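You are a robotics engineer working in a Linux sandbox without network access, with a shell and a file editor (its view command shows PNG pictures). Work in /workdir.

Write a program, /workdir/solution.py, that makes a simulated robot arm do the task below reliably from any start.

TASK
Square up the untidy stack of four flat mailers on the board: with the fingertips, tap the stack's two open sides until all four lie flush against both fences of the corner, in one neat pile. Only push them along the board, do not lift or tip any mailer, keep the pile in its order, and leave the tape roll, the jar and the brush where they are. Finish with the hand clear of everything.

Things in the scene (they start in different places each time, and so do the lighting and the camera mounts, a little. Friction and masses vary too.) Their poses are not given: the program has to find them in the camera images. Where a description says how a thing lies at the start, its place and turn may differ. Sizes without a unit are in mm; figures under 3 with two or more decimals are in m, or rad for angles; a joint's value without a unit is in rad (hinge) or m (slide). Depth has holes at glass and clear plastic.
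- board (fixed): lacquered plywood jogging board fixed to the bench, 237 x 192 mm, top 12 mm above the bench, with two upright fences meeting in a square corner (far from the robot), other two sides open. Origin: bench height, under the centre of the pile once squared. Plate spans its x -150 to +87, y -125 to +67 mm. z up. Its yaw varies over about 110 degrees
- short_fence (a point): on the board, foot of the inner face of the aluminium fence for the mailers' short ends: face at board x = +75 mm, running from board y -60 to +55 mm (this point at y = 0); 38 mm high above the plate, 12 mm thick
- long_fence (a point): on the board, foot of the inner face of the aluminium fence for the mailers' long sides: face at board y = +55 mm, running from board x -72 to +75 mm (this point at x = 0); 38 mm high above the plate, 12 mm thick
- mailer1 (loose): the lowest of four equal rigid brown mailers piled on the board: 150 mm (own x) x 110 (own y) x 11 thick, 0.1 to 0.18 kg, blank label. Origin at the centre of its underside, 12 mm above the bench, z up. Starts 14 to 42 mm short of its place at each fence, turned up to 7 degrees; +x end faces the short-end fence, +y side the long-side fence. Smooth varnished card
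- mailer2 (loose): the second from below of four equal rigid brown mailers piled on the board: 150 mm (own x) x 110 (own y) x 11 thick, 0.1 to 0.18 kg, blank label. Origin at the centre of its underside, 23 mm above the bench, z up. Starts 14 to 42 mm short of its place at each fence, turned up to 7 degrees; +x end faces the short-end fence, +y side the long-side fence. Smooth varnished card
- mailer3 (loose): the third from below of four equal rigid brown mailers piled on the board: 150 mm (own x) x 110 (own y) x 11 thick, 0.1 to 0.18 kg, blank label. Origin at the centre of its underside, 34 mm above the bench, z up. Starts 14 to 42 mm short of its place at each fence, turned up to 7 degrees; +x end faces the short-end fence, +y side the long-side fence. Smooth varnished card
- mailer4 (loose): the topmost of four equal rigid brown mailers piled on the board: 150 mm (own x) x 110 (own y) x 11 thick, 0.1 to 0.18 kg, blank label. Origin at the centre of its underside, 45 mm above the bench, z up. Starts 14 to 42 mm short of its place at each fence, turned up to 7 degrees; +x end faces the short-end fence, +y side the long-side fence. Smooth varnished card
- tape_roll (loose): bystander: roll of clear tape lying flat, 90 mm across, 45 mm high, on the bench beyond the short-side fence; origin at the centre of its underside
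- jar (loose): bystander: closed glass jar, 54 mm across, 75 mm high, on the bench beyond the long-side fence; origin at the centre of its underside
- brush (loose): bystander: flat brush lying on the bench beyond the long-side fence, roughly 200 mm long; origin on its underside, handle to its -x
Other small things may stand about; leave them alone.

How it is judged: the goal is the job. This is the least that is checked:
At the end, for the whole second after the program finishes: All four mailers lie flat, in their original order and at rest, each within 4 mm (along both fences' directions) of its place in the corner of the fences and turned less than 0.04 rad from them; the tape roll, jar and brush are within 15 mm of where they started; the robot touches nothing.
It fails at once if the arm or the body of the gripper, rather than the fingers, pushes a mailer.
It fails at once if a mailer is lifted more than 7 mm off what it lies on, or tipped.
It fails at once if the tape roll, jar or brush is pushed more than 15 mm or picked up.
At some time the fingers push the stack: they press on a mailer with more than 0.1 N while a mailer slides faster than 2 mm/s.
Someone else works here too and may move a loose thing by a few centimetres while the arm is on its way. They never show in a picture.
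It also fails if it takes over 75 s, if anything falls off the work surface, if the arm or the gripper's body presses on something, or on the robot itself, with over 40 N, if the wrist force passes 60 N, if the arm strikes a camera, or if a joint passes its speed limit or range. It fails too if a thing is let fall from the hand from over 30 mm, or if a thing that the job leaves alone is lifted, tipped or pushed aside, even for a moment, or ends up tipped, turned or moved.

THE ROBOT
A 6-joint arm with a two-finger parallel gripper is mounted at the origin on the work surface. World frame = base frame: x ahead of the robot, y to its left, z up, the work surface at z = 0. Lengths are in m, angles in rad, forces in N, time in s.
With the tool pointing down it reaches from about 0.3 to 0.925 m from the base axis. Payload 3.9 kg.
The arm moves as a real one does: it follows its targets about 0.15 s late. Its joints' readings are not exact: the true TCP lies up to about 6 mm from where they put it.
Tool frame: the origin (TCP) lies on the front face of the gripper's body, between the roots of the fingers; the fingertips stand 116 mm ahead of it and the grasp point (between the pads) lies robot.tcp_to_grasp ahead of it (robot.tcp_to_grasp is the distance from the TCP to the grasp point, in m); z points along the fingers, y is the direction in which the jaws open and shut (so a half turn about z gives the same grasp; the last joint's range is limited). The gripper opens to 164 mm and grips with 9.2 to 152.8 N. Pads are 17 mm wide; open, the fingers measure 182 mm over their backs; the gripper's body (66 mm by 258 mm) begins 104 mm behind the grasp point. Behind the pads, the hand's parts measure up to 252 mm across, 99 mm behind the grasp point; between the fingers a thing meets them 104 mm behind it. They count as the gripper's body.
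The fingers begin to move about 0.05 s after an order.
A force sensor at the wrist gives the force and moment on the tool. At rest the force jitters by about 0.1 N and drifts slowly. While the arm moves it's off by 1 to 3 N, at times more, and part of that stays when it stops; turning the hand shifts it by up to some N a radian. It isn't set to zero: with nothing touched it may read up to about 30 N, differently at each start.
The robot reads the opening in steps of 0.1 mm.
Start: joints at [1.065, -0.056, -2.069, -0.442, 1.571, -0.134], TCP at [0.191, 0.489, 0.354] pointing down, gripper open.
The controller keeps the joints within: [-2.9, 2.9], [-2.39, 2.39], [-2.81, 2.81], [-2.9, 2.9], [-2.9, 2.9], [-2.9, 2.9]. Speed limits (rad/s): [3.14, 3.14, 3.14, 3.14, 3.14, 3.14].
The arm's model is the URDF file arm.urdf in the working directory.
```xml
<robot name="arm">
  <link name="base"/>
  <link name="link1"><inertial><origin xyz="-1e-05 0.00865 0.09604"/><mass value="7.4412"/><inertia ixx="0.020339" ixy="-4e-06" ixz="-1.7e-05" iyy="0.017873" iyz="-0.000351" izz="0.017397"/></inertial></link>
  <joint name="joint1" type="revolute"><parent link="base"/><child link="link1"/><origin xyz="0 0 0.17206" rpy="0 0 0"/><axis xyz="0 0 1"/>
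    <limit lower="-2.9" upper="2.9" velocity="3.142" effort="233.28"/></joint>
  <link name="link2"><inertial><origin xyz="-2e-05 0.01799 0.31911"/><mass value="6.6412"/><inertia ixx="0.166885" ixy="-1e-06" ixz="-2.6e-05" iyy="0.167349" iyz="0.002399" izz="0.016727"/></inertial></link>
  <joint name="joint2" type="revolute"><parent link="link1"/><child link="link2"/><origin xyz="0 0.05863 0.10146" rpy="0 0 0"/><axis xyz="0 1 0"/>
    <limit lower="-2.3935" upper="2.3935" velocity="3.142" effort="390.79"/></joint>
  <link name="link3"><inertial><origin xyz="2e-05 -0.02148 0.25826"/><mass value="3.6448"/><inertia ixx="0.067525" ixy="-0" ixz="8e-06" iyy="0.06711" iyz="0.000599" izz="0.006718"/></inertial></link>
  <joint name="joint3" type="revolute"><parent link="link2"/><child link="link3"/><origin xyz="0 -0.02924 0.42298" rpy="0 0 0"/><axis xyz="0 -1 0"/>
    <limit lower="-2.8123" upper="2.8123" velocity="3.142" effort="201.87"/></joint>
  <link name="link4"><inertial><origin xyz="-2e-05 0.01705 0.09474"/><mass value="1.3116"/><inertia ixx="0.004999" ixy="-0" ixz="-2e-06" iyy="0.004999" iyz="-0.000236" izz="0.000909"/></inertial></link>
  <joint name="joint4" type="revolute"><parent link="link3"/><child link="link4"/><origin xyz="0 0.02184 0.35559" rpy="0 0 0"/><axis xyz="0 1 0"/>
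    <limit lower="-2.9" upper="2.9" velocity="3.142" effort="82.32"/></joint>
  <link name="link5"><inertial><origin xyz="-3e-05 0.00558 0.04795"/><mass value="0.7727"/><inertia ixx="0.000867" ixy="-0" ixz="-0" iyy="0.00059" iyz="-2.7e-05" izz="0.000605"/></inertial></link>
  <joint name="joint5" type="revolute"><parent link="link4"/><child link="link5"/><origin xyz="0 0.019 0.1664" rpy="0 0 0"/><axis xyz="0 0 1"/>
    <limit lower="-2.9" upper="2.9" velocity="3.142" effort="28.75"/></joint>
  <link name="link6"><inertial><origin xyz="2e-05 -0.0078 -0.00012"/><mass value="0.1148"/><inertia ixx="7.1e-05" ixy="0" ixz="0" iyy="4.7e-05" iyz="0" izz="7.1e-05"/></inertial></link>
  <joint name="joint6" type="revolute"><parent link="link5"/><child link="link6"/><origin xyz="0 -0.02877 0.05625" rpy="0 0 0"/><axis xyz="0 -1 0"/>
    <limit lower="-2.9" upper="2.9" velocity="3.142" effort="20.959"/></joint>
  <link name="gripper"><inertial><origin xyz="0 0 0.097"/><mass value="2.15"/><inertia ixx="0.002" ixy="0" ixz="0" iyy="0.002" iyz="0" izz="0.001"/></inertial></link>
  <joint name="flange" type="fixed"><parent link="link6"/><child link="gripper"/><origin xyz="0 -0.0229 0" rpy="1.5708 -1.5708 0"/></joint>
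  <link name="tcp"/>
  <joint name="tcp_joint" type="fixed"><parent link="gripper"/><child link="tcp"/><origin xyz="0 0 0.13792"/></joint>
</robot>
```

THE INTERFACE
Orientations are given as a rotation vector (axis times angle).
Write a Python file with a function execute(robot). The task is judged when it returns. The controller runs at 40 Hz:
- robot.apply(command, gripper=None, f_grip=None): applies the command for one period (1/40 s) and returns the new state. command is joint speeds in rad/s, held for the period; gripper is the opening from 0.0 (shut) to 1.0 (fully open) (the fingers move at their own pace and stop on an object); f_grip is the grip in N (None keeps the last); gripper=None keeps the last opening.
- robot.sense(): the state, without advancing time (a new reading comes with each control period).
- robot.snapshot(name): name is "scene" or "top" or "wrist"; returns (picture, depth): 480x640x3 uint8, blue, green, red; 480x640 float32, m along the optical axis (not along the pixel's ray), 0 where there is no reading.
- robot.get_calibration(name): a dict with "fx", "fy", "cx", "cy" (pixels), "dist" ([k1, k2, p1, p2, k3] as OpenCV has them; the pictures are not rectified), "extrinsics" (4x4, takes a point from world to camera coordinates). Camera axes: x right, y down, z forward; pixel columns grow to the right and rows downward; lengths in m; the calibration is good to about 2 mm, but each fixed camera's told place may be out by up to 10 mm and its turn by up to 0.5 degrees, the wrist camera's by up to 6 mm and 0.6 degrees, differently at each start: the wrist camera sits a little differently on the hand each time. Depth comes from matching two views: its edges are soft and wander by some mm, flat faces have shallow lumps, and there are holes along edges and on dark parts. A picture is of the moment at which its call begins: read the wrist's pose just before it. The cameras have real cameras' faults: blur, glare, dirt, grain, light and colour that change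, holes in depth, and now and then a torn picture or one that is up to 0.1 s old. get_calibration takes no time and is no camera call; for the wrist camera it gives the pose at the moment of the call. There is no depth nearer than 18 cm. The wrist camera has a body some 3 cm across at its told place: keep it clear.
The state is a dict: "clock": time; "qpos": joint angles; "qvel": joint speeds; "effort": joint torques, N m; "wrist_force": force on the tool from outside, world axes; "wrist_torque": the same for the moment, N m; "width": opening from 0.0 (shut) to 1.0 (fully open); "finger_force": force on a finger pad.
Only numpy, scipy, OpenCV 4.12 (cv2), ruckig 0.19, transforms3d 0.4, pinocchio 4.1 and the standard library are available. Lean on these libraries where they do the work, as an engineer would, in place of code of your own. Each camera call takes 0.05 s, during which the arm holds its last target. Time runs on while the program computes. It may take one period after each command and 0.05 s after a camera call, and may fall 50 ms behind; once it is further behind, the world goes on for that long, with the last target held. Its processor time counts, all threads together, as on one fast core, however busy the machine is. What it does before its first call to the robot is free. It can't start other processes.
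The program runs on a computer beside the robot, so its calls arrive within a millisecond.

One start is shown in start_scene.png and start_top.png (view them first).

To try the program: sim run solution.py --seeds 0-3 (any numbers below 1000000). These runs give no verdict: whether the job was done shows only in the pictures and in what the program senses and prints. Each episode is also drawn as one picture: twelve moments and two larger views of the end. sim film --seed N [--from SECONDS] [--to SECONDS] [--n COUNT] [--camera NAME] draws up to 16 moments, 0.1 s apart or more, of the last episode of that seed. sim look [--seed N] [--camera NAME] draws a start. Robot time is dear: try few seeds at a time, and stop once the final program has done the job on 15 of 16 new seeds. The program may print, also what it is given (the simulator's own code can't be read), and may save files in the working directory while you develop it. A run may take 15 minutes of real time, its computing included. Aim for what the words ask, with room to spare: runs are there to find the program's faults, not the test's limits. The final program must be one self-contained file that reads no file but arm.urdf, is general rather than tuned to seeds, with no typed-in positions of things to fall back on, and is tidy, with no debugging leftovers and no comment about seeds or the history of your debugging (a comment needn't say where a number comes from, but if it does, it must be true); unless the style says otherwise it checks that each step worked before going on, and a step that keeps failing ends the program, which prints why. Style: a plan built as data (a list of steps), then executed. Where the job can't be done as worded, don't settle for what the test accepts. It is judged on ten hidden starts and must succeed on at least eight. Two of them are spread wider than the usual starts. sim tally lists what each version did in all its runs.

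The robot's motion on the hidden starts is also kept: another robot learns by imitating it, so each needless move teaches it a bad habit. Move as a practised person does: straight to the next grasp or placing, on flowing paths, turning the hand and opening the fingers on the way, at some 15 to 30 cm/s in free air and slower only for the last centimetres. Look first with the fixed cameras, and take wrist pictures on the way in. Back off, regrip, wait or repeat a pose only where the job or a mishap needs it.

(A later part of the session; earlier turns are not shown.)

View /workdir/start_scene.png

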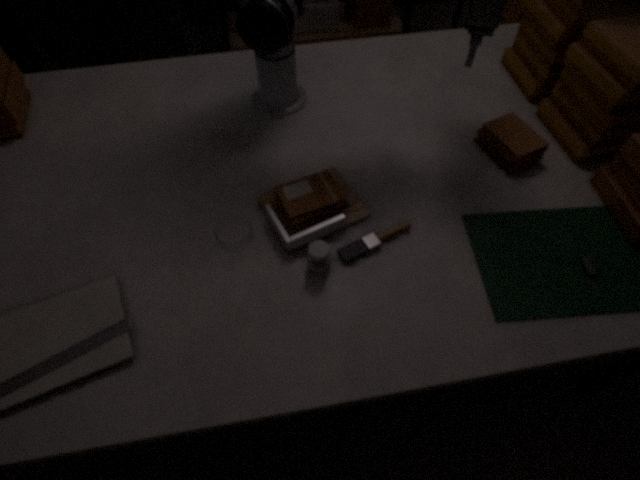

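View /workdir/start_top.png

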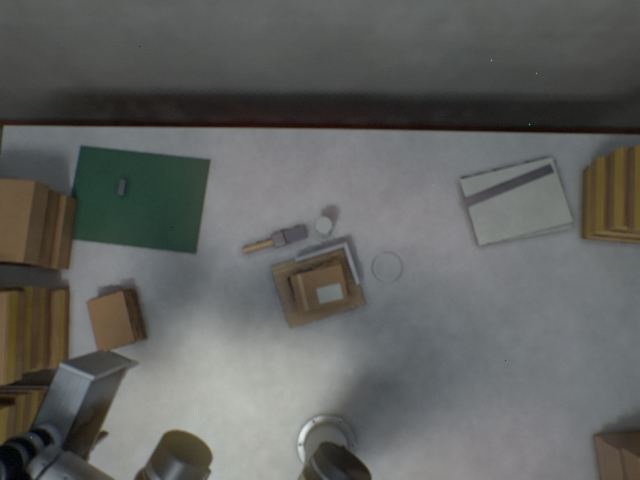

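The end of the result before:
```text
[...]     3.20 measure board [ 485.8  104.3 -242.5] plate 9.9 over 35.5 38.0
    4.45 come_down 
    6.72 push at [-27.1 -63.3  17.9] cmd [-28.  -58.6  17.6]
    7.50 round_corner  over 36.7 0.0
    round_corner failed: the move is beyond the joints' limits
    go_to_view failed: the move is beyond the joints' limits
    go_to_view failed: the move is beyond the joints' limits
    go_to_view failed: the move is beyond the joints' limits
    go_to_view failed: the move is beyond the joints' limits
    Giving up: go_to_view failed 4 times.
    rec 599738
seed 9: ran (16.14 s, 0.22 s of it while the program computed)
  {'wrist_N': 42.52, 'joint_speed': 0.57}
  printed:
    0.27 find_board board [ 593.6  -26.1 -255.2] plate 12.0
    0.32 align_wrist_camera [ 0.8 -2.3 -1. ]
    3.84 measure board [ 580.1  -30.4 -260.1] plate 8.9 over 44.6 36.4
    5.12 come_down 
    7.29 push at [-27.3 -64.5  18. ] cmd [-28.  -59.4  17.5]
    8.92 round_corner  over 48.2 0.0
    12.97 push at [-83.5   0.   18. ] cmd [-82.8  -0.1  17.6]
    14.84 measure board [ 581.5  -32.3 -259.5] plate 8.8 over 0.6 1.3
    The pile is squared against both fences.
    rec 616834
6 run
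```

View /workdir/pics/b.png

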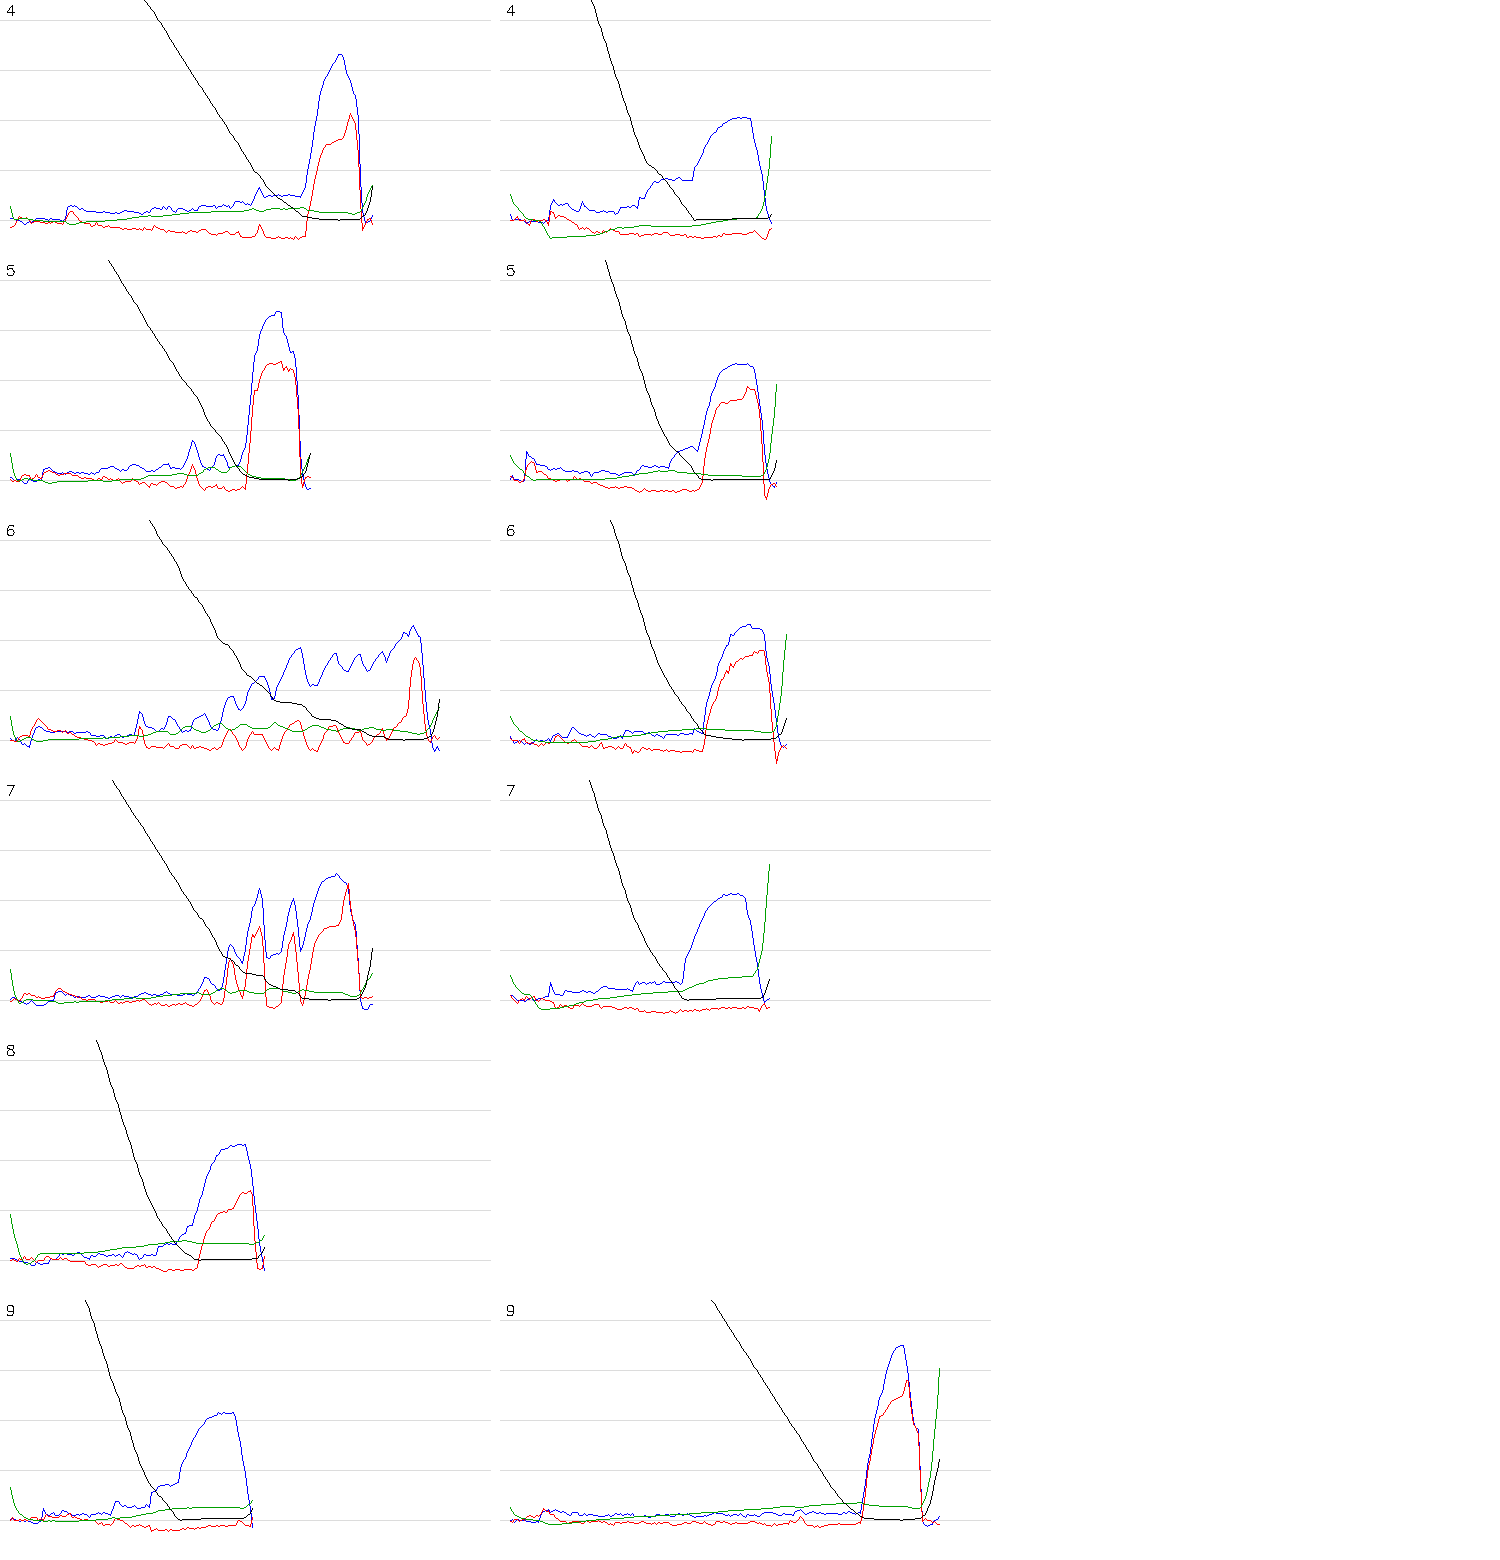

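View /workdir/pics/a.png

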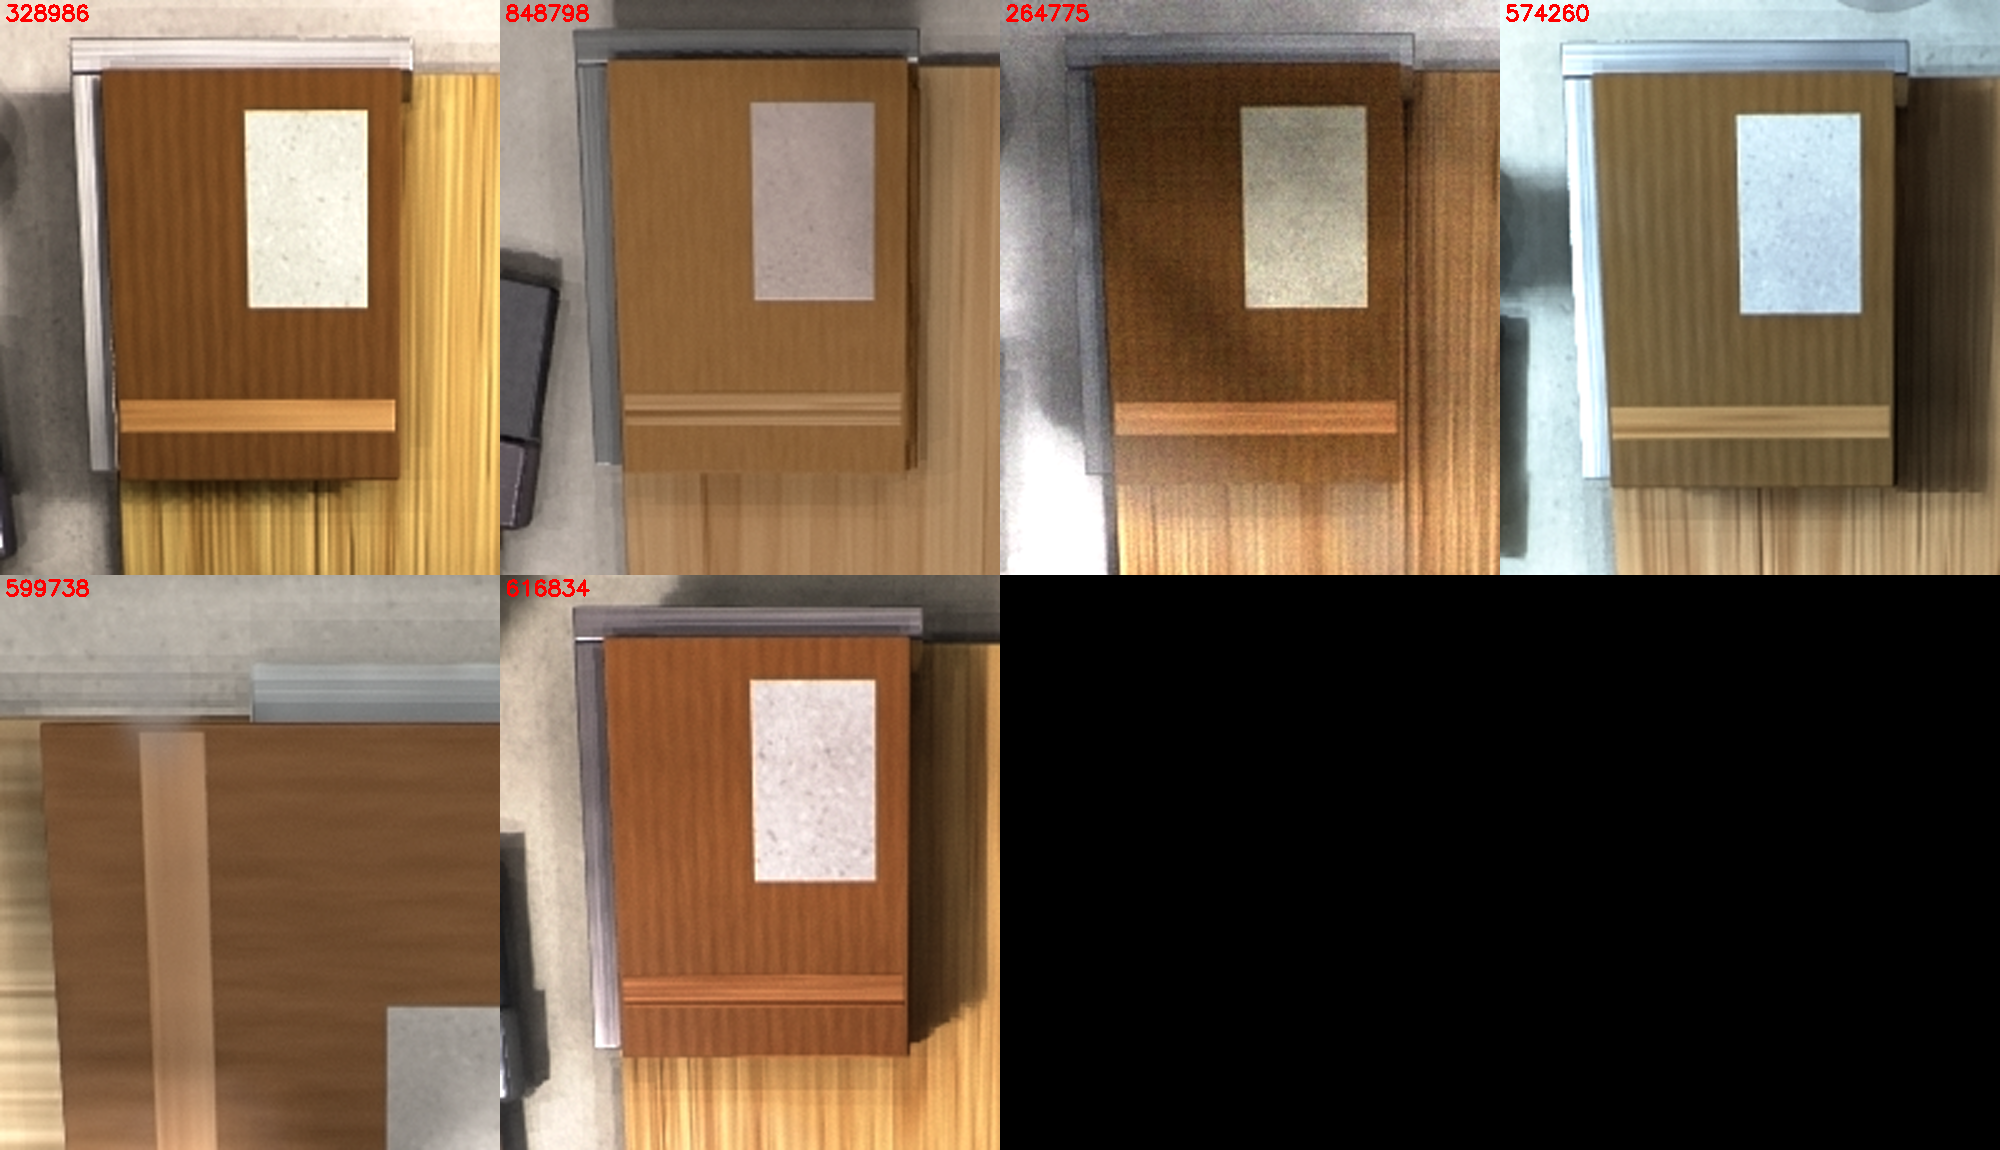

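```bash
cd /workdir; python dev/f.py 848798 4.7 7.5 2 | tail -22; echo; python dev/f.py 264775 4.55 8.6 4 | tail -20; echo;  python dev/f.py 574260 3.85 7.2 3 | tail -16
cat > dev/t4.py <<'E'
from t3 import *
log,p=pickle.load(open('dev/rec_599738.pkl','rb')); print(log[-1]['qpos'].round(3).tolist())
class Q:
    def sense(s): return p[-1][2]
    def apply(s,*a): return p[-1][2]
a=Arm(Q()); print(a.target*1e3)
m=a.model
for lean in (0,.1,.2):
  q=a.q_target.copy()
  for r in np.arange(.44,.27,-.02):
    G=pin.SE3(pin.rpy.rpyToMatrix(np.pi,lean,0),np.array([r,0,.0135]))*pin.SE3(np.eye(3),np.array([0,0,-.116]))
    for _ in range(30): q=q+.5*np.linalg.solve(pin.computeFrameJacobian(m,a.data,q,a.frame),pin.log6(a.tcp(q).actInv(G)).vector)
    print(lean,round(r,2),q.round(2).tolist())
o=[]
for t in('848798','264775','574260'):
    log,p=pickle.load(open(f'dev/rec_{t}.pkl','rb')); o.append(np.hstack([cv2.resize(p[i][3][0][:310,140:600],None,fx=2,fy=2,interpolation=2) for i in (2,3)]))
cv2.imwrite('pics/a.png',np.vstack(o))
E
python dev/t4.py
```

View /workdir/pics/a.png

```text
6.38 [25.5  0.1 -0.7] [24.0  0.4 -1.1] rot [-0.9  1.9 -0.2] F [-2.9 -0.1  2.2] M [ 11.7 -75.2   2.6] 50.0
6.43 [26.4  0.2 -0.8] [24.6  0.3 -1.0] rot [-0.8  1.6 -0.2] F [-4.8 -0.4  0.3] M [  18.8 -127.9    2.6] 50.0
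6.48 [27.4  0.3 -1.0] [25.1  0.3 -0.9] rot [-1.0  1.2 -0.2] F [-8.1  0.4 -2.2] M [   1.3 -210.0   -2.4] 50.0
6.53 [28.2  0.4 -1.1] [25.8  0.4 -1.0] rot [-1.2  1.2 -0.3] F [-6.0  0.5  0.8] M [  -1.7 -158.7   -6.3] 50.0
6.58 [28.8  0.3 -1.0] [26.8  0.5 -1.1] rot [-1.4  1.8 -0.3] F [-3.0  0.2  2.5] M [  1.4 -80.9  -6.2] 50.0
6.63 [29.4  0.2 -0.9] [27.9  0.6 -1.3] rot [-1.7  2.4 -0.2] F [-2.6  0.2  2.4] M [ -3.7 -75.7  -5.8] 50.0
6.68 [30.0  0.1 -0.8] [28.7  0.6 -1.4] rot [-1.7  2.5 -0.2] F [-2.9  0.3  2.4] M [ -6.5 -76.6  -4.3] 50.0
6.73 [30.8  0.2 -0.8] [29.3  0.6 -1.3] rot [-1.6  2.1 -0.1] F [-5.0  1.2  1.8] M [ -21.4 -129.4   -3.9] 50.0
6.78 [31.7  0.2 -1.0] [29.8  0.5 -1.1] rot [-1.3  1.5  0.0] F [-5.3  1.1  2.5] M [ -25.4 -129.8   -1.8] 50.0
6.83 [32.5  0.2 -1.0] [30.5  0.5 -1.1] rot [-1.2  1.5  0.0] F [-4.3  0.9  2.9] M [ -13.1 -110.6   -1.7] 50.0
6.88 [33.1  0.2 -0.9] [31.6  0.5 -1.3] rot [-1.4  2.3 -0.1] F [-2.7  0.0  2.8] M [ -3.6 -81.8  -4.3] 50.0
6.93 [33.8  0.1 -0.9] [32.5  0.5 -1.4] rot [-1.5  2.6 -0.1] F [-3.1  0.3  2.9] M [ -4.8 -81.9  -5.2] 50.0
6.98 [34.5  0.1 -0.9] [33.2  0.5 -1.4] rot [-1.4  2.4 -0.1] F [-4.1  0.5  2.6] M [  -9.2 -109.2   -4.8] 50.0
7.03 [35.4  0.3 -1.1] [33.6  0.4 -1.2] rot [-1.0  1.5 -0.1] F [-6.9  0.9  2.7] M [ -25.7 -180.0   -3.8] 50.0
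7.08 [36.3  0.5 -1.5] [33.8  0.4 -1.0] rot [-1.2  0.5 -0.0] F [-16.1  -2.0  -7.7] M [  60.4 -409.4  -12.9] 50.0
7.13 [37.3  1.0 -2.3] [33.9  0.4 -0.9] rot [-1.8 -0.4 -0.5] F [-25.0  -4.5 -17.1] M [ 144.9 -631.4  -25.6] 50.0
7.18 [37.4  1.0 -2.3] [34.0  0.5 -0.8] rot [-2.4 -0.8 -0.5] F [-29.1  -6.2 -19.1] M [ 184.1 -746.4  -28.2] 50.0
7.23 [37.4  1.0 -2.3] [34.0  0.5 -0.8] rot [-2.8 -1.0 -0.7] F [-31.8  -6.6 -21.3] M [ 208.9 -814.0  -31.1] 50.0
7.28 [37.4  1.0 -2.3] [34.0  0.5 -0.8] rot [-2.9 -1.1 -0.7] F [-32.9  -6.7 -22.4] M [ 217.9 -841.7  -32.3] 50.0
7.33 [37.4  1.0 -2.3] [34.0  0.5 -0.8] rot [-3.1 -1.1 -0.7] F [-33.3  -7.0 -22.2] M [ 222.4 -857.3  -35.6] 50.0
7.43 [35.4 -0.0 -0.7] [34.0  0.5 -0.8] rot [-3.1 -1.1 -0.8] F [-34.0  -7.2 -22.8] M [ 232.8 -874.6  -36.5] 50.0
7.48 [35.1 -0.0 -0.7] [34.0  0.5 -0.8] rot [-3.0 -1.2 -0.7] F [-29.7  -5.9 -21.1] M [ 188.5 -773.5  -28.7] 50.0

6.59 [31.8  0.1 -0.8] [30.4  0.6 -1.3] rot [-1.5  2.4 -0.1] F [-2.8  0.1  2.7] M [  1.8 -69.4   1.1] 50.0
6.69 [33.6  0.3 -1.1] [31.4  0.6 -1.1] rot [-1.6  1.0  0.2] F [-8.7  0.3 -0.1] M [ -20.1 -225.3    7.7] 50.0
6.79 [35.4  0.5 -1.3] [32.5  1.1 -1.1] rot [-3.0  0.1  0.6] F [-8.5  2.4  0.2] M [ -71.8 -228.1   16.6] 50.0
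6.89 [36.6  0.3 -1.1] [34.3  1.3 -1.3] rot [-3.5  0.6  0.8] F [-8.3  3.1  2.5] M [ -84.6 -221.4   16.7] 50.0
6.99 [38.0  0.6 -1.5] [35.0  1.5 -1.1] rot [-4.3 -1.1  1.1] F [-12.3   2.6  -0.2] M [ -89.7 -322.9   20.3] 50.0
7.09 [38.6  0.7 -1.6] [35.9  1.8 -1.1] rot [-5.2 -1.5  1.2] F [-13.6   2.8   0.6] M [-101.4 -362.0   20.5] 50.0
7.19 [38.9  0.5 -1.4] [37.1  2.0 -1.4] rot [-5.6 -0.3  1.2] F [-9.2  2.6  2.5] M [ -76.0 -271.3   18.9] 50.0
7.29 [39.8  0.6 -1.6] [37.2  1.9 -1.1] rot [-5.3 -1.5  1.3] F [-14.2   2.8  -0.2] M [ -96.6 -383.5   18.2] 50.0
7.39 [40.5  0.9 -1.9] [37.3  1.9 -1.0] rot [-5.7 -2.5  1.2] F [-18.1   1.2  -2.4] M [ -64.2 -485.3   15.6] 50.0
7.49 [40.9  1.0 -2.1] [37.5  2.0 -1.0] rot [-6.1 -2.7  1.4] F [-17.9   1.7  -1.0] M [ -71.0 -468.0   24.8] 50.1
7.59 [40.7  0.6 -1.5] [38.6  1.9 -1.3] rot [-5.6 -0.9  1.1] F [-11.9   1.7   2.7] M [ -54.8 -312.2   18.1] 50.1
7.69 [41.4  0.6 -1.6] [38.9  1.8 -1.2] rot [-5.3 -1.2  1.1] F [-14.2   2.3   0.9] M [ -88.7 -384.0   18.4] 50.0
7.79 [42.1  0.8 -1.9] [39.0  1.8 -1.0] rot [-5.5 -2.2  1.2] F [-17.4   1.4  -1.8] M [ -60.0 -466.2   18.5] 50.1
7.89 [42.3  0.8 -1.9] [39.4  1.9 -1.1] rot [-5.8 -2.1  1.4] F [-15.5   1.3   0.4] M [ -62.8 -414.2   22.7] 50.1
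7.99 [42.6  0.7 -1.8] [39.9  2.0 -1.1] rot [-6.0 -1.8  1.3] F [-15.4   1.6   1.1] M [ -65.1 -417.8   22.1] 50.1
8.09 [43.2  0.9 -2.0] [40.0  2.0 -1.0] rot [-6.0 -2.4  1.5] F [-18.0   1.7  -0.9] M [ -69.6 -481.5   25.7] 50.1
8.19 [43.2  0.7 -1.8] [40.5  2.1 -1.2] rot [-6.3 -1.9  1.4] F [-15.0   2.0   1.7] M [ -68.4 -401.9   22.4] 50.1
8.29 [43.8  0.9 -2.0] [40.6  2.1 -1.1] rot [-6.2 -2.4  1.6] F [-18.1   2.3  -0.3] M [ -80.1 -479.5   24.5] 50.1
8.39 [44.0  0.8 -1.9] [41.0  2.2 -1.1] rot [-6.4 -2.4  1.7] F [-18.0   2.0   0.4] M [ -68.4 -490.4   29.6] 50.1
8.49 [44.4  1.0 -2.2] [41.0  2.2 -1.0] rot [-6.5 -2.9  1.8] F [-20.6   1.4  -2.4] M [ -53.3 -553.4   29.2] 50.1

6.00 [32.4 -0.1 -1.5] [30.3 -0.2 -1.0] rot [ 0.5  1.3 -0.1] F [-11.7  -0.5  -6.9] M [   8.2 -310.2   -0.6] 50.0
6.08 [32.8 -0.1 -1.4] [31.1 -0.2 -1.1] rot [ 0.5  1.8 -0.3] F [-9.1 -1.1 -1.0] M [  26.7 -248.6   -1.4] 50.0
6.15 [33.0 -0.0 -1.3] [31.7 -0.2 -1.1] rot [ 0.5  2.1 -0.2] F [-10.6  -0.7  -1.8] M [  17.7 -297.1   -3.7] 50.0
6.22 [34.3 -0.1 -2.0] [31.8 -0.2 -1.0] rot [ 0.5  1.5 -0.4] F [-19.0   0.1 -11.8] M [   5.3 -496.1   -8.3] 50.0
6.30 [35.0 -0.1 -2.4] [31.9 -0.2 -1.0] rot [ 0.5  1.4 -0.4] F [-22.8   0.4 -13.4] M [ -12.8 -596.4   -0.2] 50.1
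6.38 [34.7 -0.1 -2.1] [32.5 -0.2 -1.1] rot [ 0.5  2.2 -0.4] F [-9.1 -1.2  2.5] M [  22.7 -247.8   -0.9] 50.1
6.45 [34.4 -0.1 -1.6] [33.0 -0.2 -1.2] rot [ 0.5  2.8 -0.3] F [-9.8 -0.8  3.0] M [  12.8 -268.9   -1.1] 50.1
6.53 [34.8 -0.1 -1.4] [33.3 -0.2 -1.1] rot [ 0.5  2.6 -0.2] F [-10.3  -0.7   1.9] M [  13.1 -281.0    0.2] 50.1
6.60 [35.8 -0.1 -1.9] [33.4 -0.2 -1.0] rot [ 0.5  1.8 -0.2] F [-17.9  -0.1  -9.5] M [   8.1 -470.9    4.7] 50.1
6.67 [36.5 -0.1 -2.4] [33.5 -0.2 -1.0] rot [ 0.5  1.6 -0.2] F [-19.3   0.4  -9.2] M [ -10.4 -507.8    1.4] 50.1
6.75 [36.0 -0.1 -1.8] [34.2 -0.2 -1.1] rot [ 0.5  2.3 -0.2] F [-11.1  -0.5   2.4] M [  14.8 -306.5    7.4] 50.1
6.83 [36.5 -0.1 -2.0] [34.3 -0.2 -1.1] rot [ 0.5  2.2 -0.2] F [-16.9  -0.6  -5.1] M [   9.6 -449.1    9.2] 50.1
6.90 [37.2 -0.1 -2.4] [34.3 -0.2 -1.0] rot [ 0.5  1.8 -0.1] F [-22.1  -0.3 -10.9] M [   3.4 -578.7   14.7] 50.1
6.97 [37.4 -0.1 -2.5] [34.4 -0.2 -1.0] rot [ 0.5  1.8 -0.1] F [-24.6  -0.2 -12.9] M [   0.6 -644.9   18.4] 50.1
7.05 [37.4 -0.1 -2.5] [34.4 -0.2 -1.0] rot [ 0.5  1.8 -0.1] F [-25.3  -0.1 -13.3] M [  -3.0 -664.8   20.3] 50.1
7.17 [34.9  0.0 -0.7] [34.4 -0.2 -1.0] rot [ 0.5  1.8 -0.1] F [-25.5  -0.2 -13.6] M [  -4.0 -672.8   16.5] 50.1
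[-0.065, 0.265, -2.777, -1.472, 1.572, -0.781]
[ 444.3   49.3   15.8 1327.6]
0 0.44 [-0.16, 0.36, -2.6, -1.39, 1.57, -0.16]
0 0.42 [-0.17, 0.35, -2.66, -1.44, 1.57, -0.17]
0 0.4 [-0.18, 0.33, -2.72, -1.48, 1.57, -0.18]
0 0.38 [-0.19, 0.33, -2.77, -1.53, 1.57, -0.19]
0 0.36 [-0.2, 0.32, -2.83, -1.58, 1.57, -0.2]
0 0.34 [-0.21, 0.33, -2.89, -1.65, 1.57, -0.21]
0 0.32 [-0.22, 0.36, -2.95, -1.73, 1.57, -0.22]
0 0.3 [-0.24, 0.43, -3.02, -1.88, 1.57, -0.24]
0 0.28 [-0.25, 0.91, -3.16, -2.5, 1.57, -0.25]
0.1 0.44 [-0.15, 0.31, -2.5, -1.14, 1.56, -0.15]
0.1 0.42 [-0.16, 0.29, -2.56, -1.17, 1.56, -0.16]
0.1 0.4 [-0.16, 0.26, -2.61, -1.2, 1.55, -0.16]
0.1 0.38 [-0.17, 0.23, -2.67, -1.23, 1.55, -0.17]
0.1 0.36 [-0.18, 0.21, -2.72, -1.26, 1.55, -0.18]
0.1 0.34 [-0.19, 0.19, -2.77, -1.29, 1.55, -0.19]
0.1 0.32 [-0.2, 0.16, -2.83, -1.32, 1.55, -0.2]
0.1 0.3 [-0.21, 0.14, -2.88, -1.35, 1.55, -0.21]
0.1 0.28 [-0.23, 0.12, -2.94, -1.39, 1.55, -0.23]
0.2 0.44 [-0.14, 0.3, -2.4, -0.93, 1.54, -0.14]
0.2 0.42 [-0.15, 0.27, -2.45, -0.95, 1.54, -0.14]
0.2 0.4 [-0.15, 0.24, -2.51, -0.98, 1.54, -0.15]
0.2 0.38 [-0.16, 0.21, -2.56, -1.0, 1.54, -0.16]
0.2 0.36 [-0.17, 0.17, -2.61, -1.02, 1.54, -0.16]
0.2 0.34 [-0.18, 0.14, -2.67, -1.04, 1.54, -0.17]
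0.2 0.32 [-0.19, 0.11, -2.72, -1.06, 1.53, -0.18]
0.2 0.3 [-0.2, 0.07, -2.77, -1.07, 1.53, -0.19]
0.2 0.28 [-0.21, 0.03, -2.82, -1.08, 1.53, -0.2]
```

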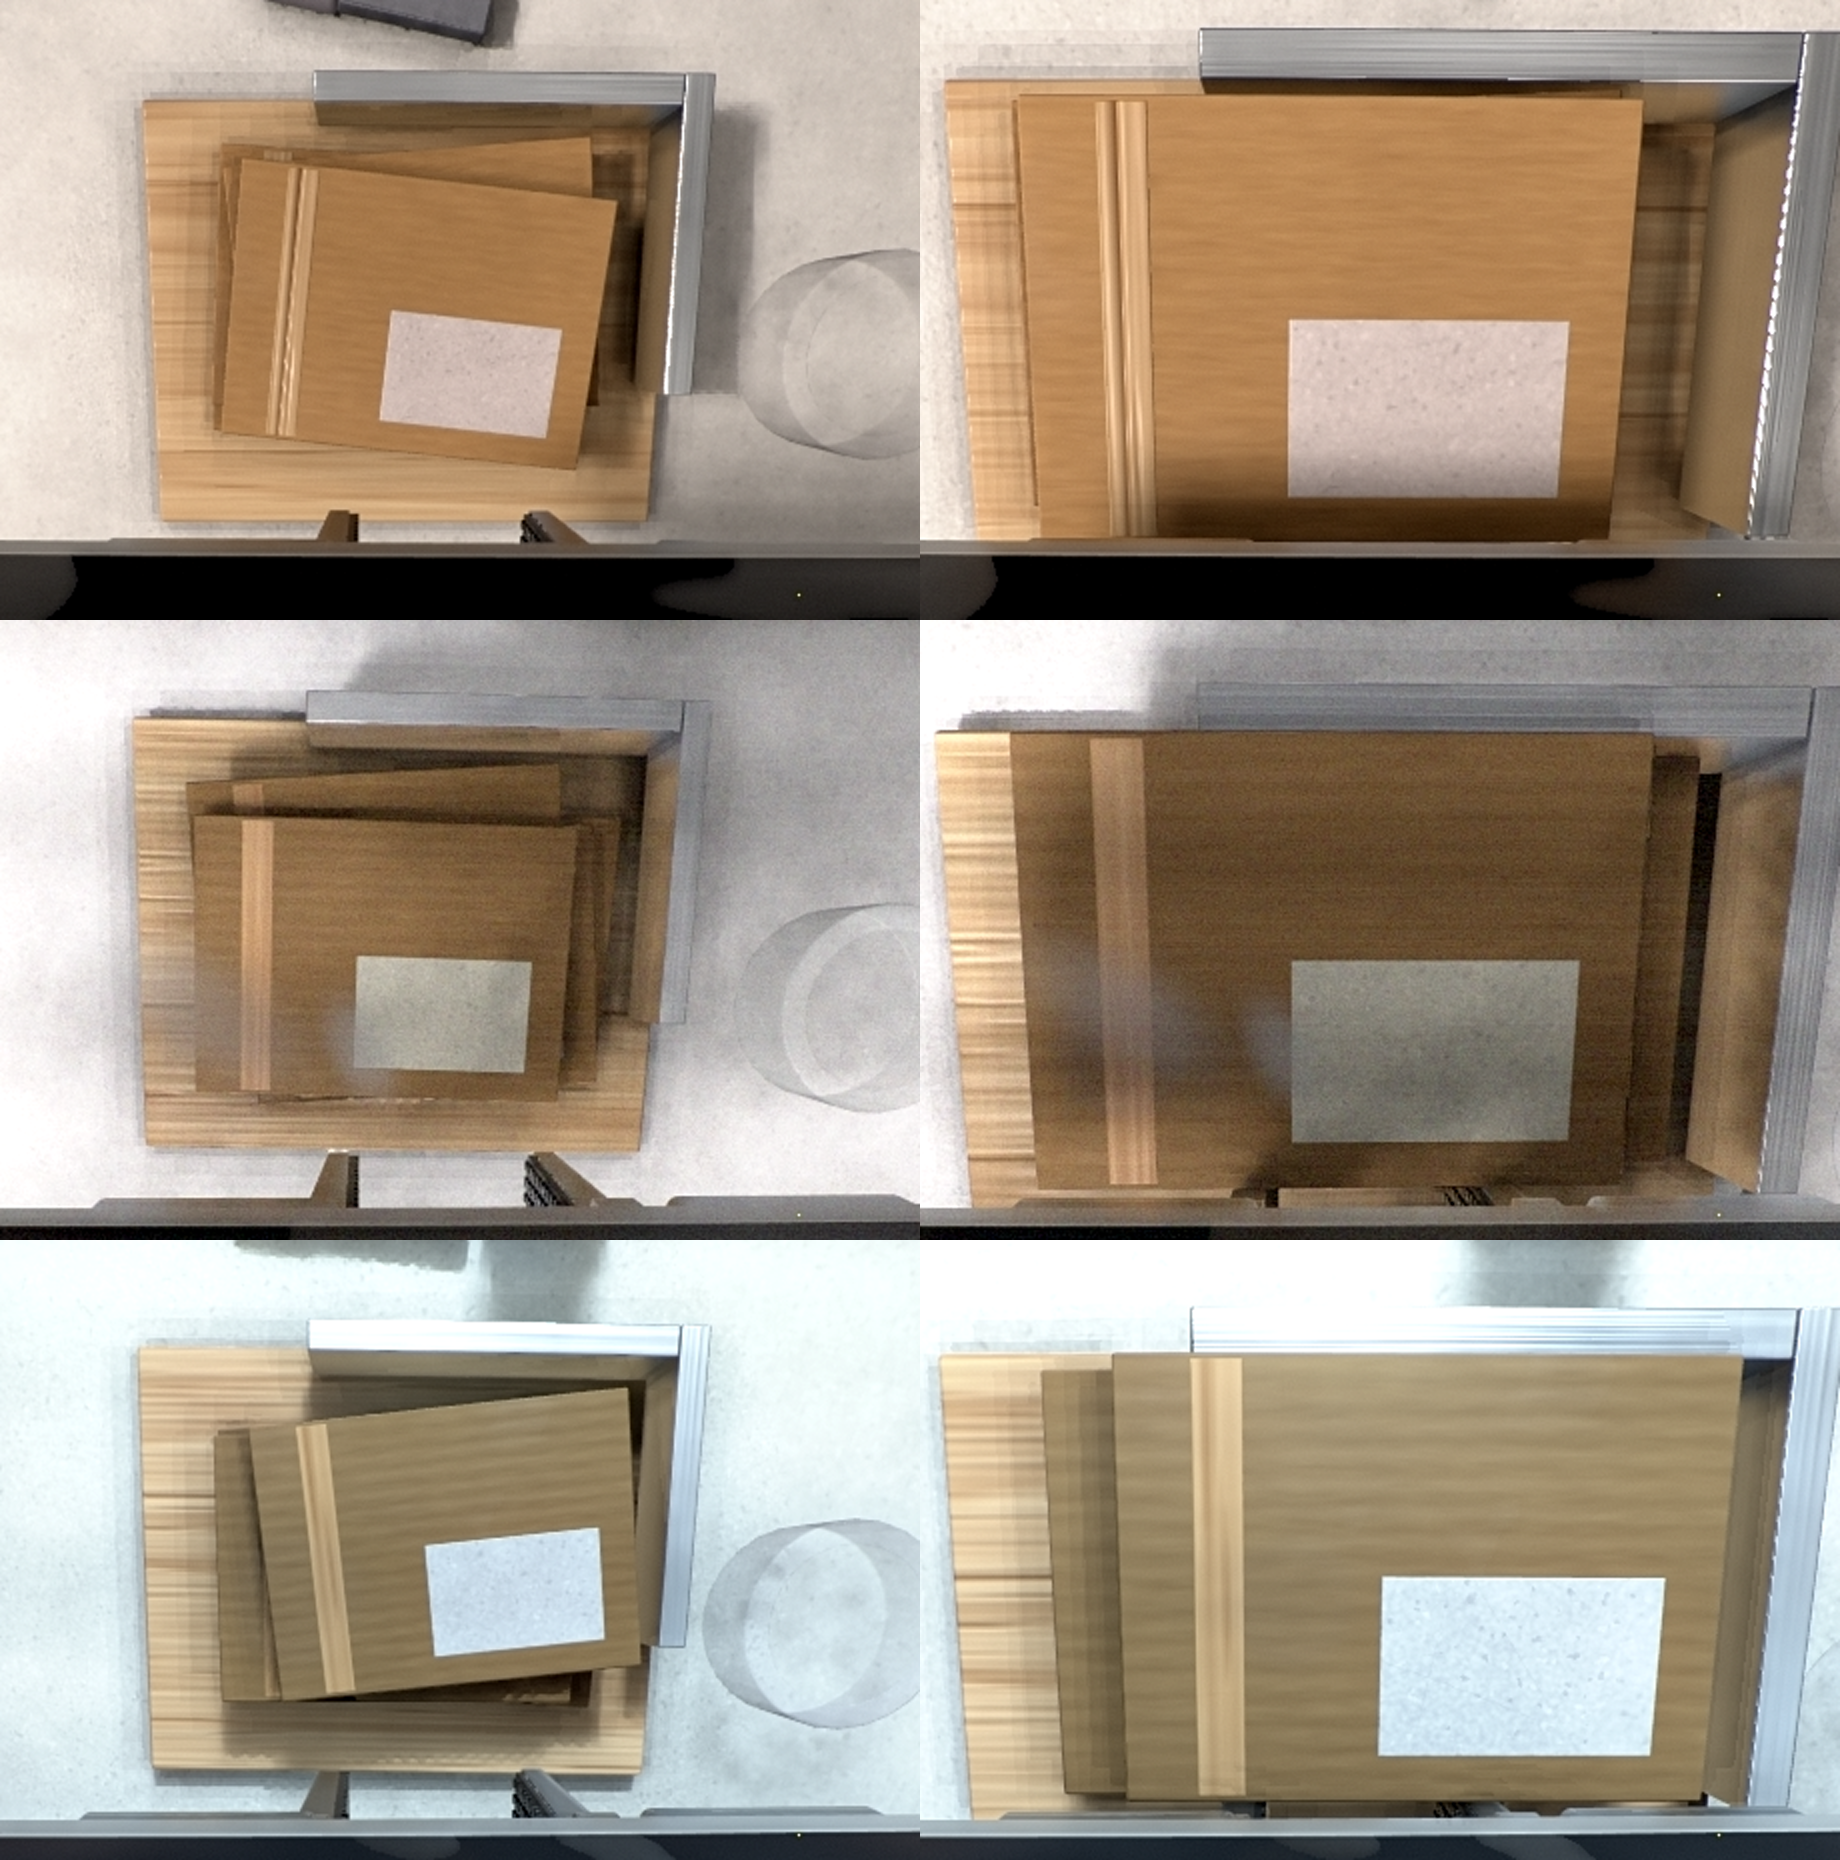

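```bash
cd /workdir; cat > dev/t5.py <<'E'
from t3 import *
import glob
for f in sorted(glob.glob('dev/rec_*.pkl')):
    log,p=pickle.load(open(f,'rb'))
    if len(p)<5: continue
    r=R(p); j=Job(r); j.find_board(); r.i=1; j.align_wrist_camera(); j.arm.settle=lambda:0; nf=((p[1][3][1]>0)&(p[1][3][1]<.26)).sum()
    for r.i,s in ((2,LONG),(4,SHORT)): j.arm._note(r.sense()); j.measure(s)
    P=Camera(r,'wrist',1).points()+j.arm.tcp(j.arm.state['qpos']).rotation@j.wrist_offset
    xy=to_board(j.board,P); m=-inset(xy,PLATE); h=P[:,2]-fit_bench(P[(m>.025)&(m<.12)&(P[:,2]<.02)])(P); o=[]
    for ax,home in((0,-.075),(1,-.055)):
        k=(abs(xy[:,ax]-home)<.02)&(abs(xy[:,1-ax])<(.045,.06)[ax])
        o.append(np.array([home-np.median(xy[k&(abs(h-c)<.003),ax]) for c in (.0175,.0285,.0395,.0505)])*1e3)
    print(f[8:14],nf,np.array([j.overhang(SHORT),j.overhang(LONG)])*1e3,*o)
E
python dev/t5.py; rm -f pics/look_*; for s in $(seq 100 139); do sim look --seed $s --camera top | awk '{print $2}' | xargs -I{} mv {} pics/L$s.png; done
python - <<'E'
import cv2,numpy as np
o=[]
for s in range(100,140):
    i=cv2.imread(f'/workdir/pics/L{s}.png')[190:470,200:450].copy(); cv2.putText(i,str(s),(3,18),0,.6,(0,0,255),2); o.append(i)
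cv2.imwrite('/workdir/pics/a.png',np.vstack([np.hstack(o[i:i+8]) for i in range(0,40,8)]))
E
```

View /workdir/pics/a.png

```text
181600 1970 [1.3 0.6] [ 5.3  3.3  1.5 -0.4] [ 4.0  2.7  1.6 -0.4]
264775 1804 [ 0.2 -0.0] [ 4.0  2.1  0.3 -1.4] [ 1.5  0.2 -0.9 -2.0]
328986 962 [0.9 1.3] [ 4.7  2.6  0.8 -0.9] [ 2.7  1.6  0.5 -0.6]
Traceback (most recent call last):
  File "/workdir/dev/t5.py", line 7, in <module>
    for r.i,s in ((2,LONG),(4,SHORT)): j.arm._note(r.sense()); j.measure(s)
                                                               ~~~~~~~~~^^^
  File "/workdir/solution.py", line 387, in measure
    raise StepFailed("the pile reaches the edge of the picture")
solution.StepFailed: the pile reaches the edge of the picture
```

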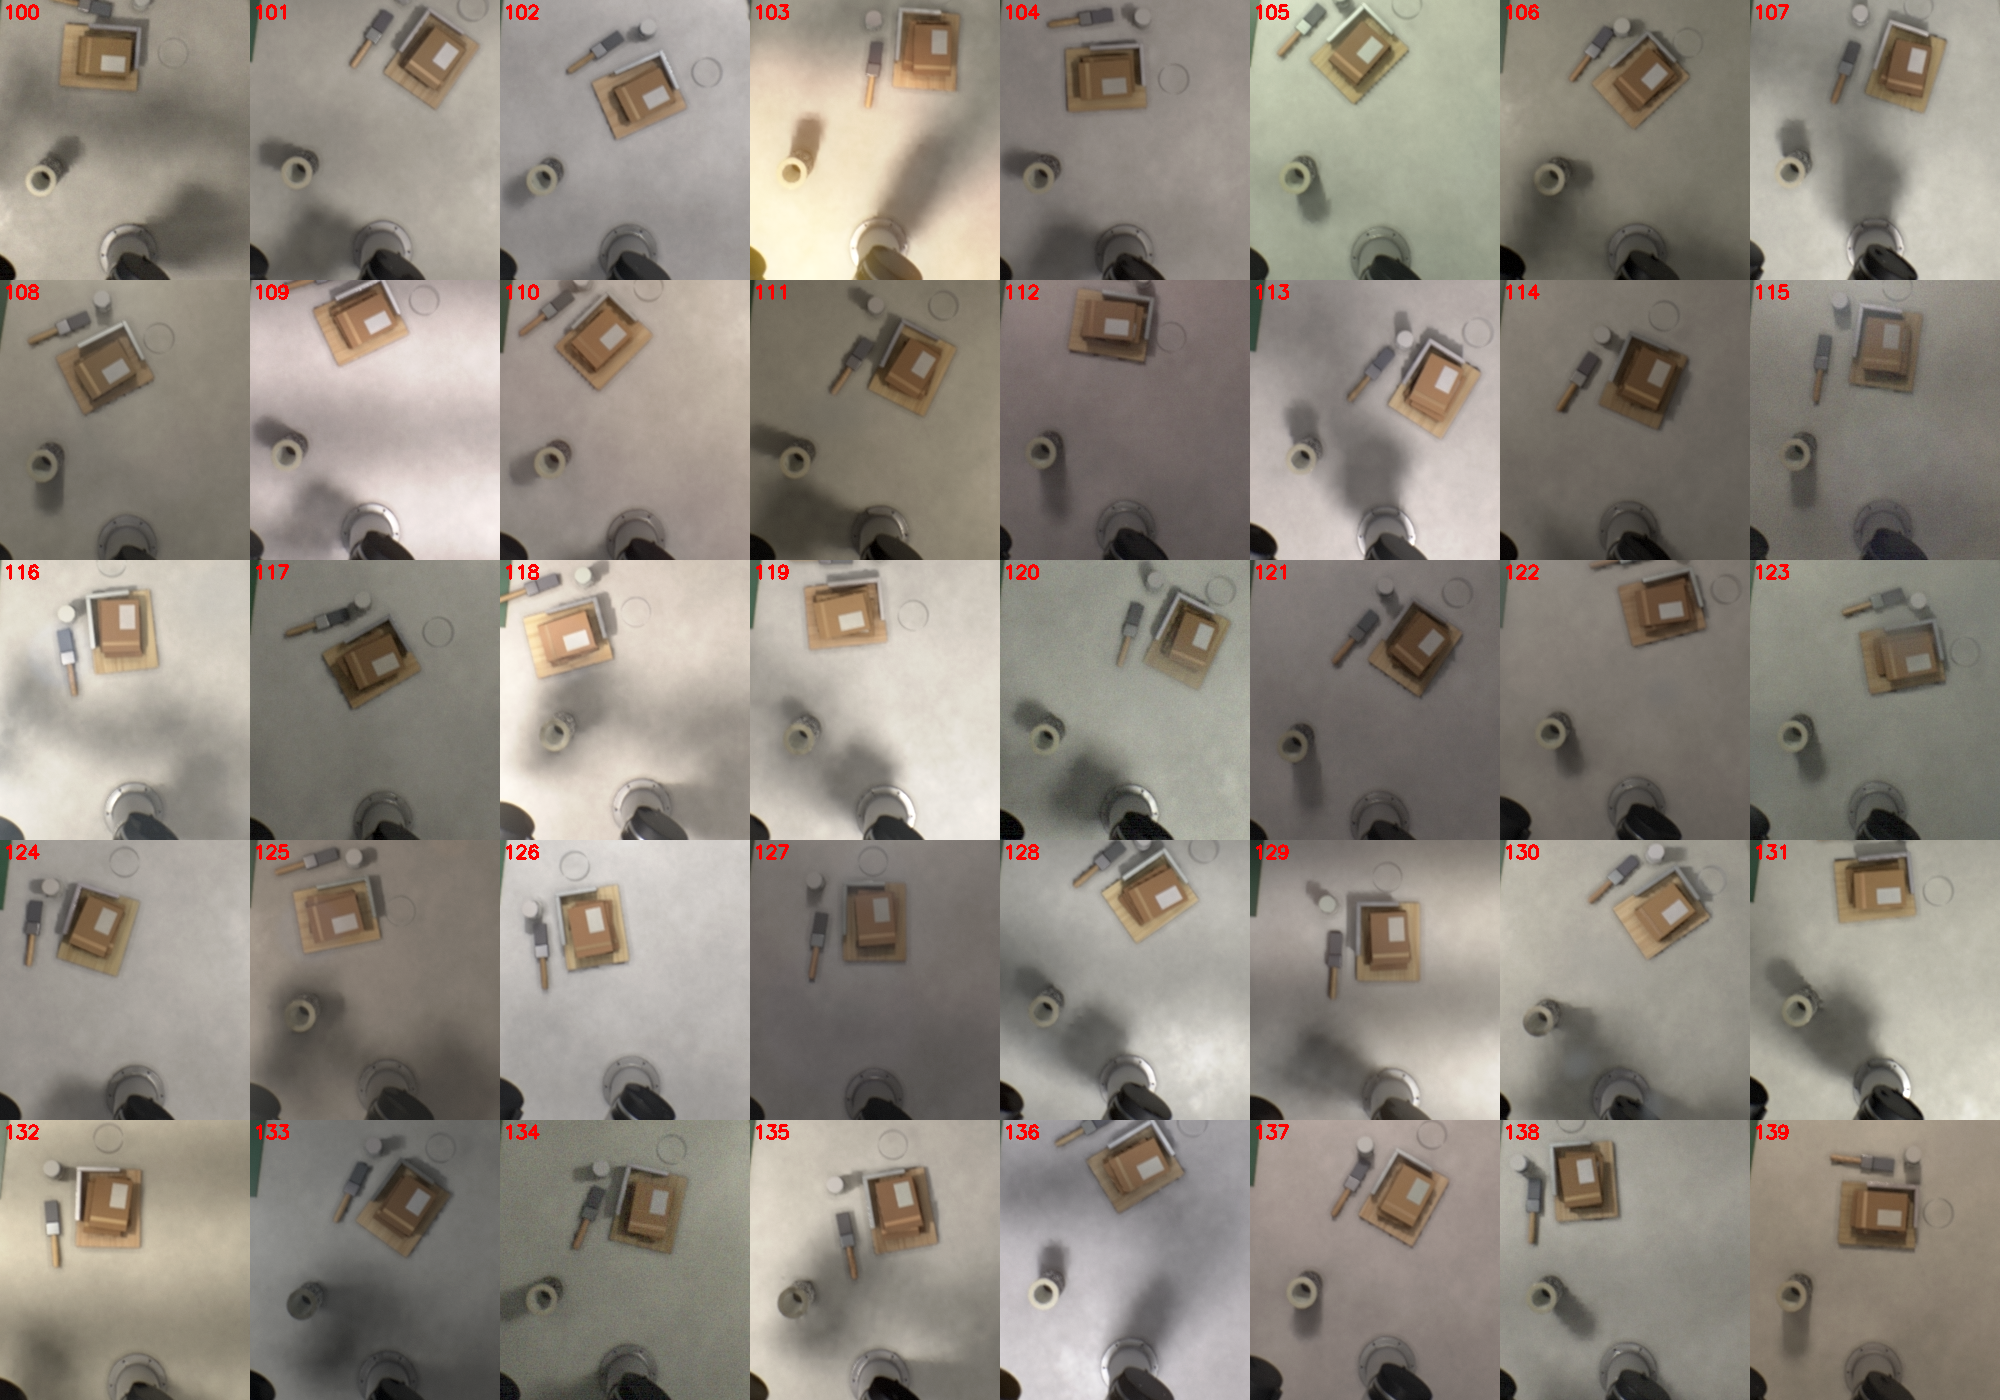

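```bash
cd /workdir; rm pics/L1*; sed -i 's/j.arm._note(r.sense()); j.measure(s)/j.arm._note(r.sense()); j.arm.target=j.arm.poses[-1]; j.measure(s)/' dev/t5.py
cat >> dev/t5.py <<'E'
    r.i=0; P=j.top.points(); k=(np.hypot(P[:,0]-.27,P[:,1]-.24)<.09)&(P[:,2]>.05)
    if k.sum()>30: print('      tape',np.median(P[k],0)*1e3,np.percentile(P[k,2],95).round(3))
E
python dev/t5.py
```

```text
181600 1970 [1.3 0.6] [ 5.3  3.3  1.5 -0.4] [ 4.0  2.7  1.6 -0.4]
      tape [216.6 238.2 549.0] 0.591
264775 1804 [ 0.2 -0.0] [ 4.0  2.1  0.3 -1.4] [ 1.5  0.2 -0.9 -2.0]
      tape [198.6 235.6 563.5] 0.587
328986 962 [0.9 1.3] [ 4.7  2.6  0.8 -0.9] [ 2.7  1.6  0.5 -0.6]
      tape [205.7 240.5 544.2] 0.581
500701 1581 [0.4 0.4] [ 4.2  2.3  0.8 -0.6] [ 1.5  0.6  0.2 -1.0]
      tape [209.9 232.0 555.8] 0.593
574260 1488 [-0.3  0.9] [ 4.5  2.6  0.8 -1.0] [ 3.2  1.1  1.0 -0.1]
      tape [197.9 234.1 569.5] 0.586
616834 1744 [0.6 1.3] [ 5.2  3.5  1.7 -0.1] [ 2.9  1.6  0.5 -0.6]
      tape [215.3 241.1 557.7] 0.588
848798 778 [-0.7  1.8] [ 3.7  1.9  0.1 -1.4] [6.3 3.5 2.1 0.3]
      tape [207.8 238.8 551.1] 0.585
882412 2081 [-1.3  1.3] [ 3.7  1.7  0.8 -1.1] [ 3.1  2.2  0.7 -0.5]
      tape [212.9 239.1 567.1] 0.593
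915483 1767 [-0.0  1.4] [ 5.0  3.0  1.8 -0.4] [ 2.7  1.6  0.4 -0.6]
      tape [203.3 244.9 543.1] 0.585
```

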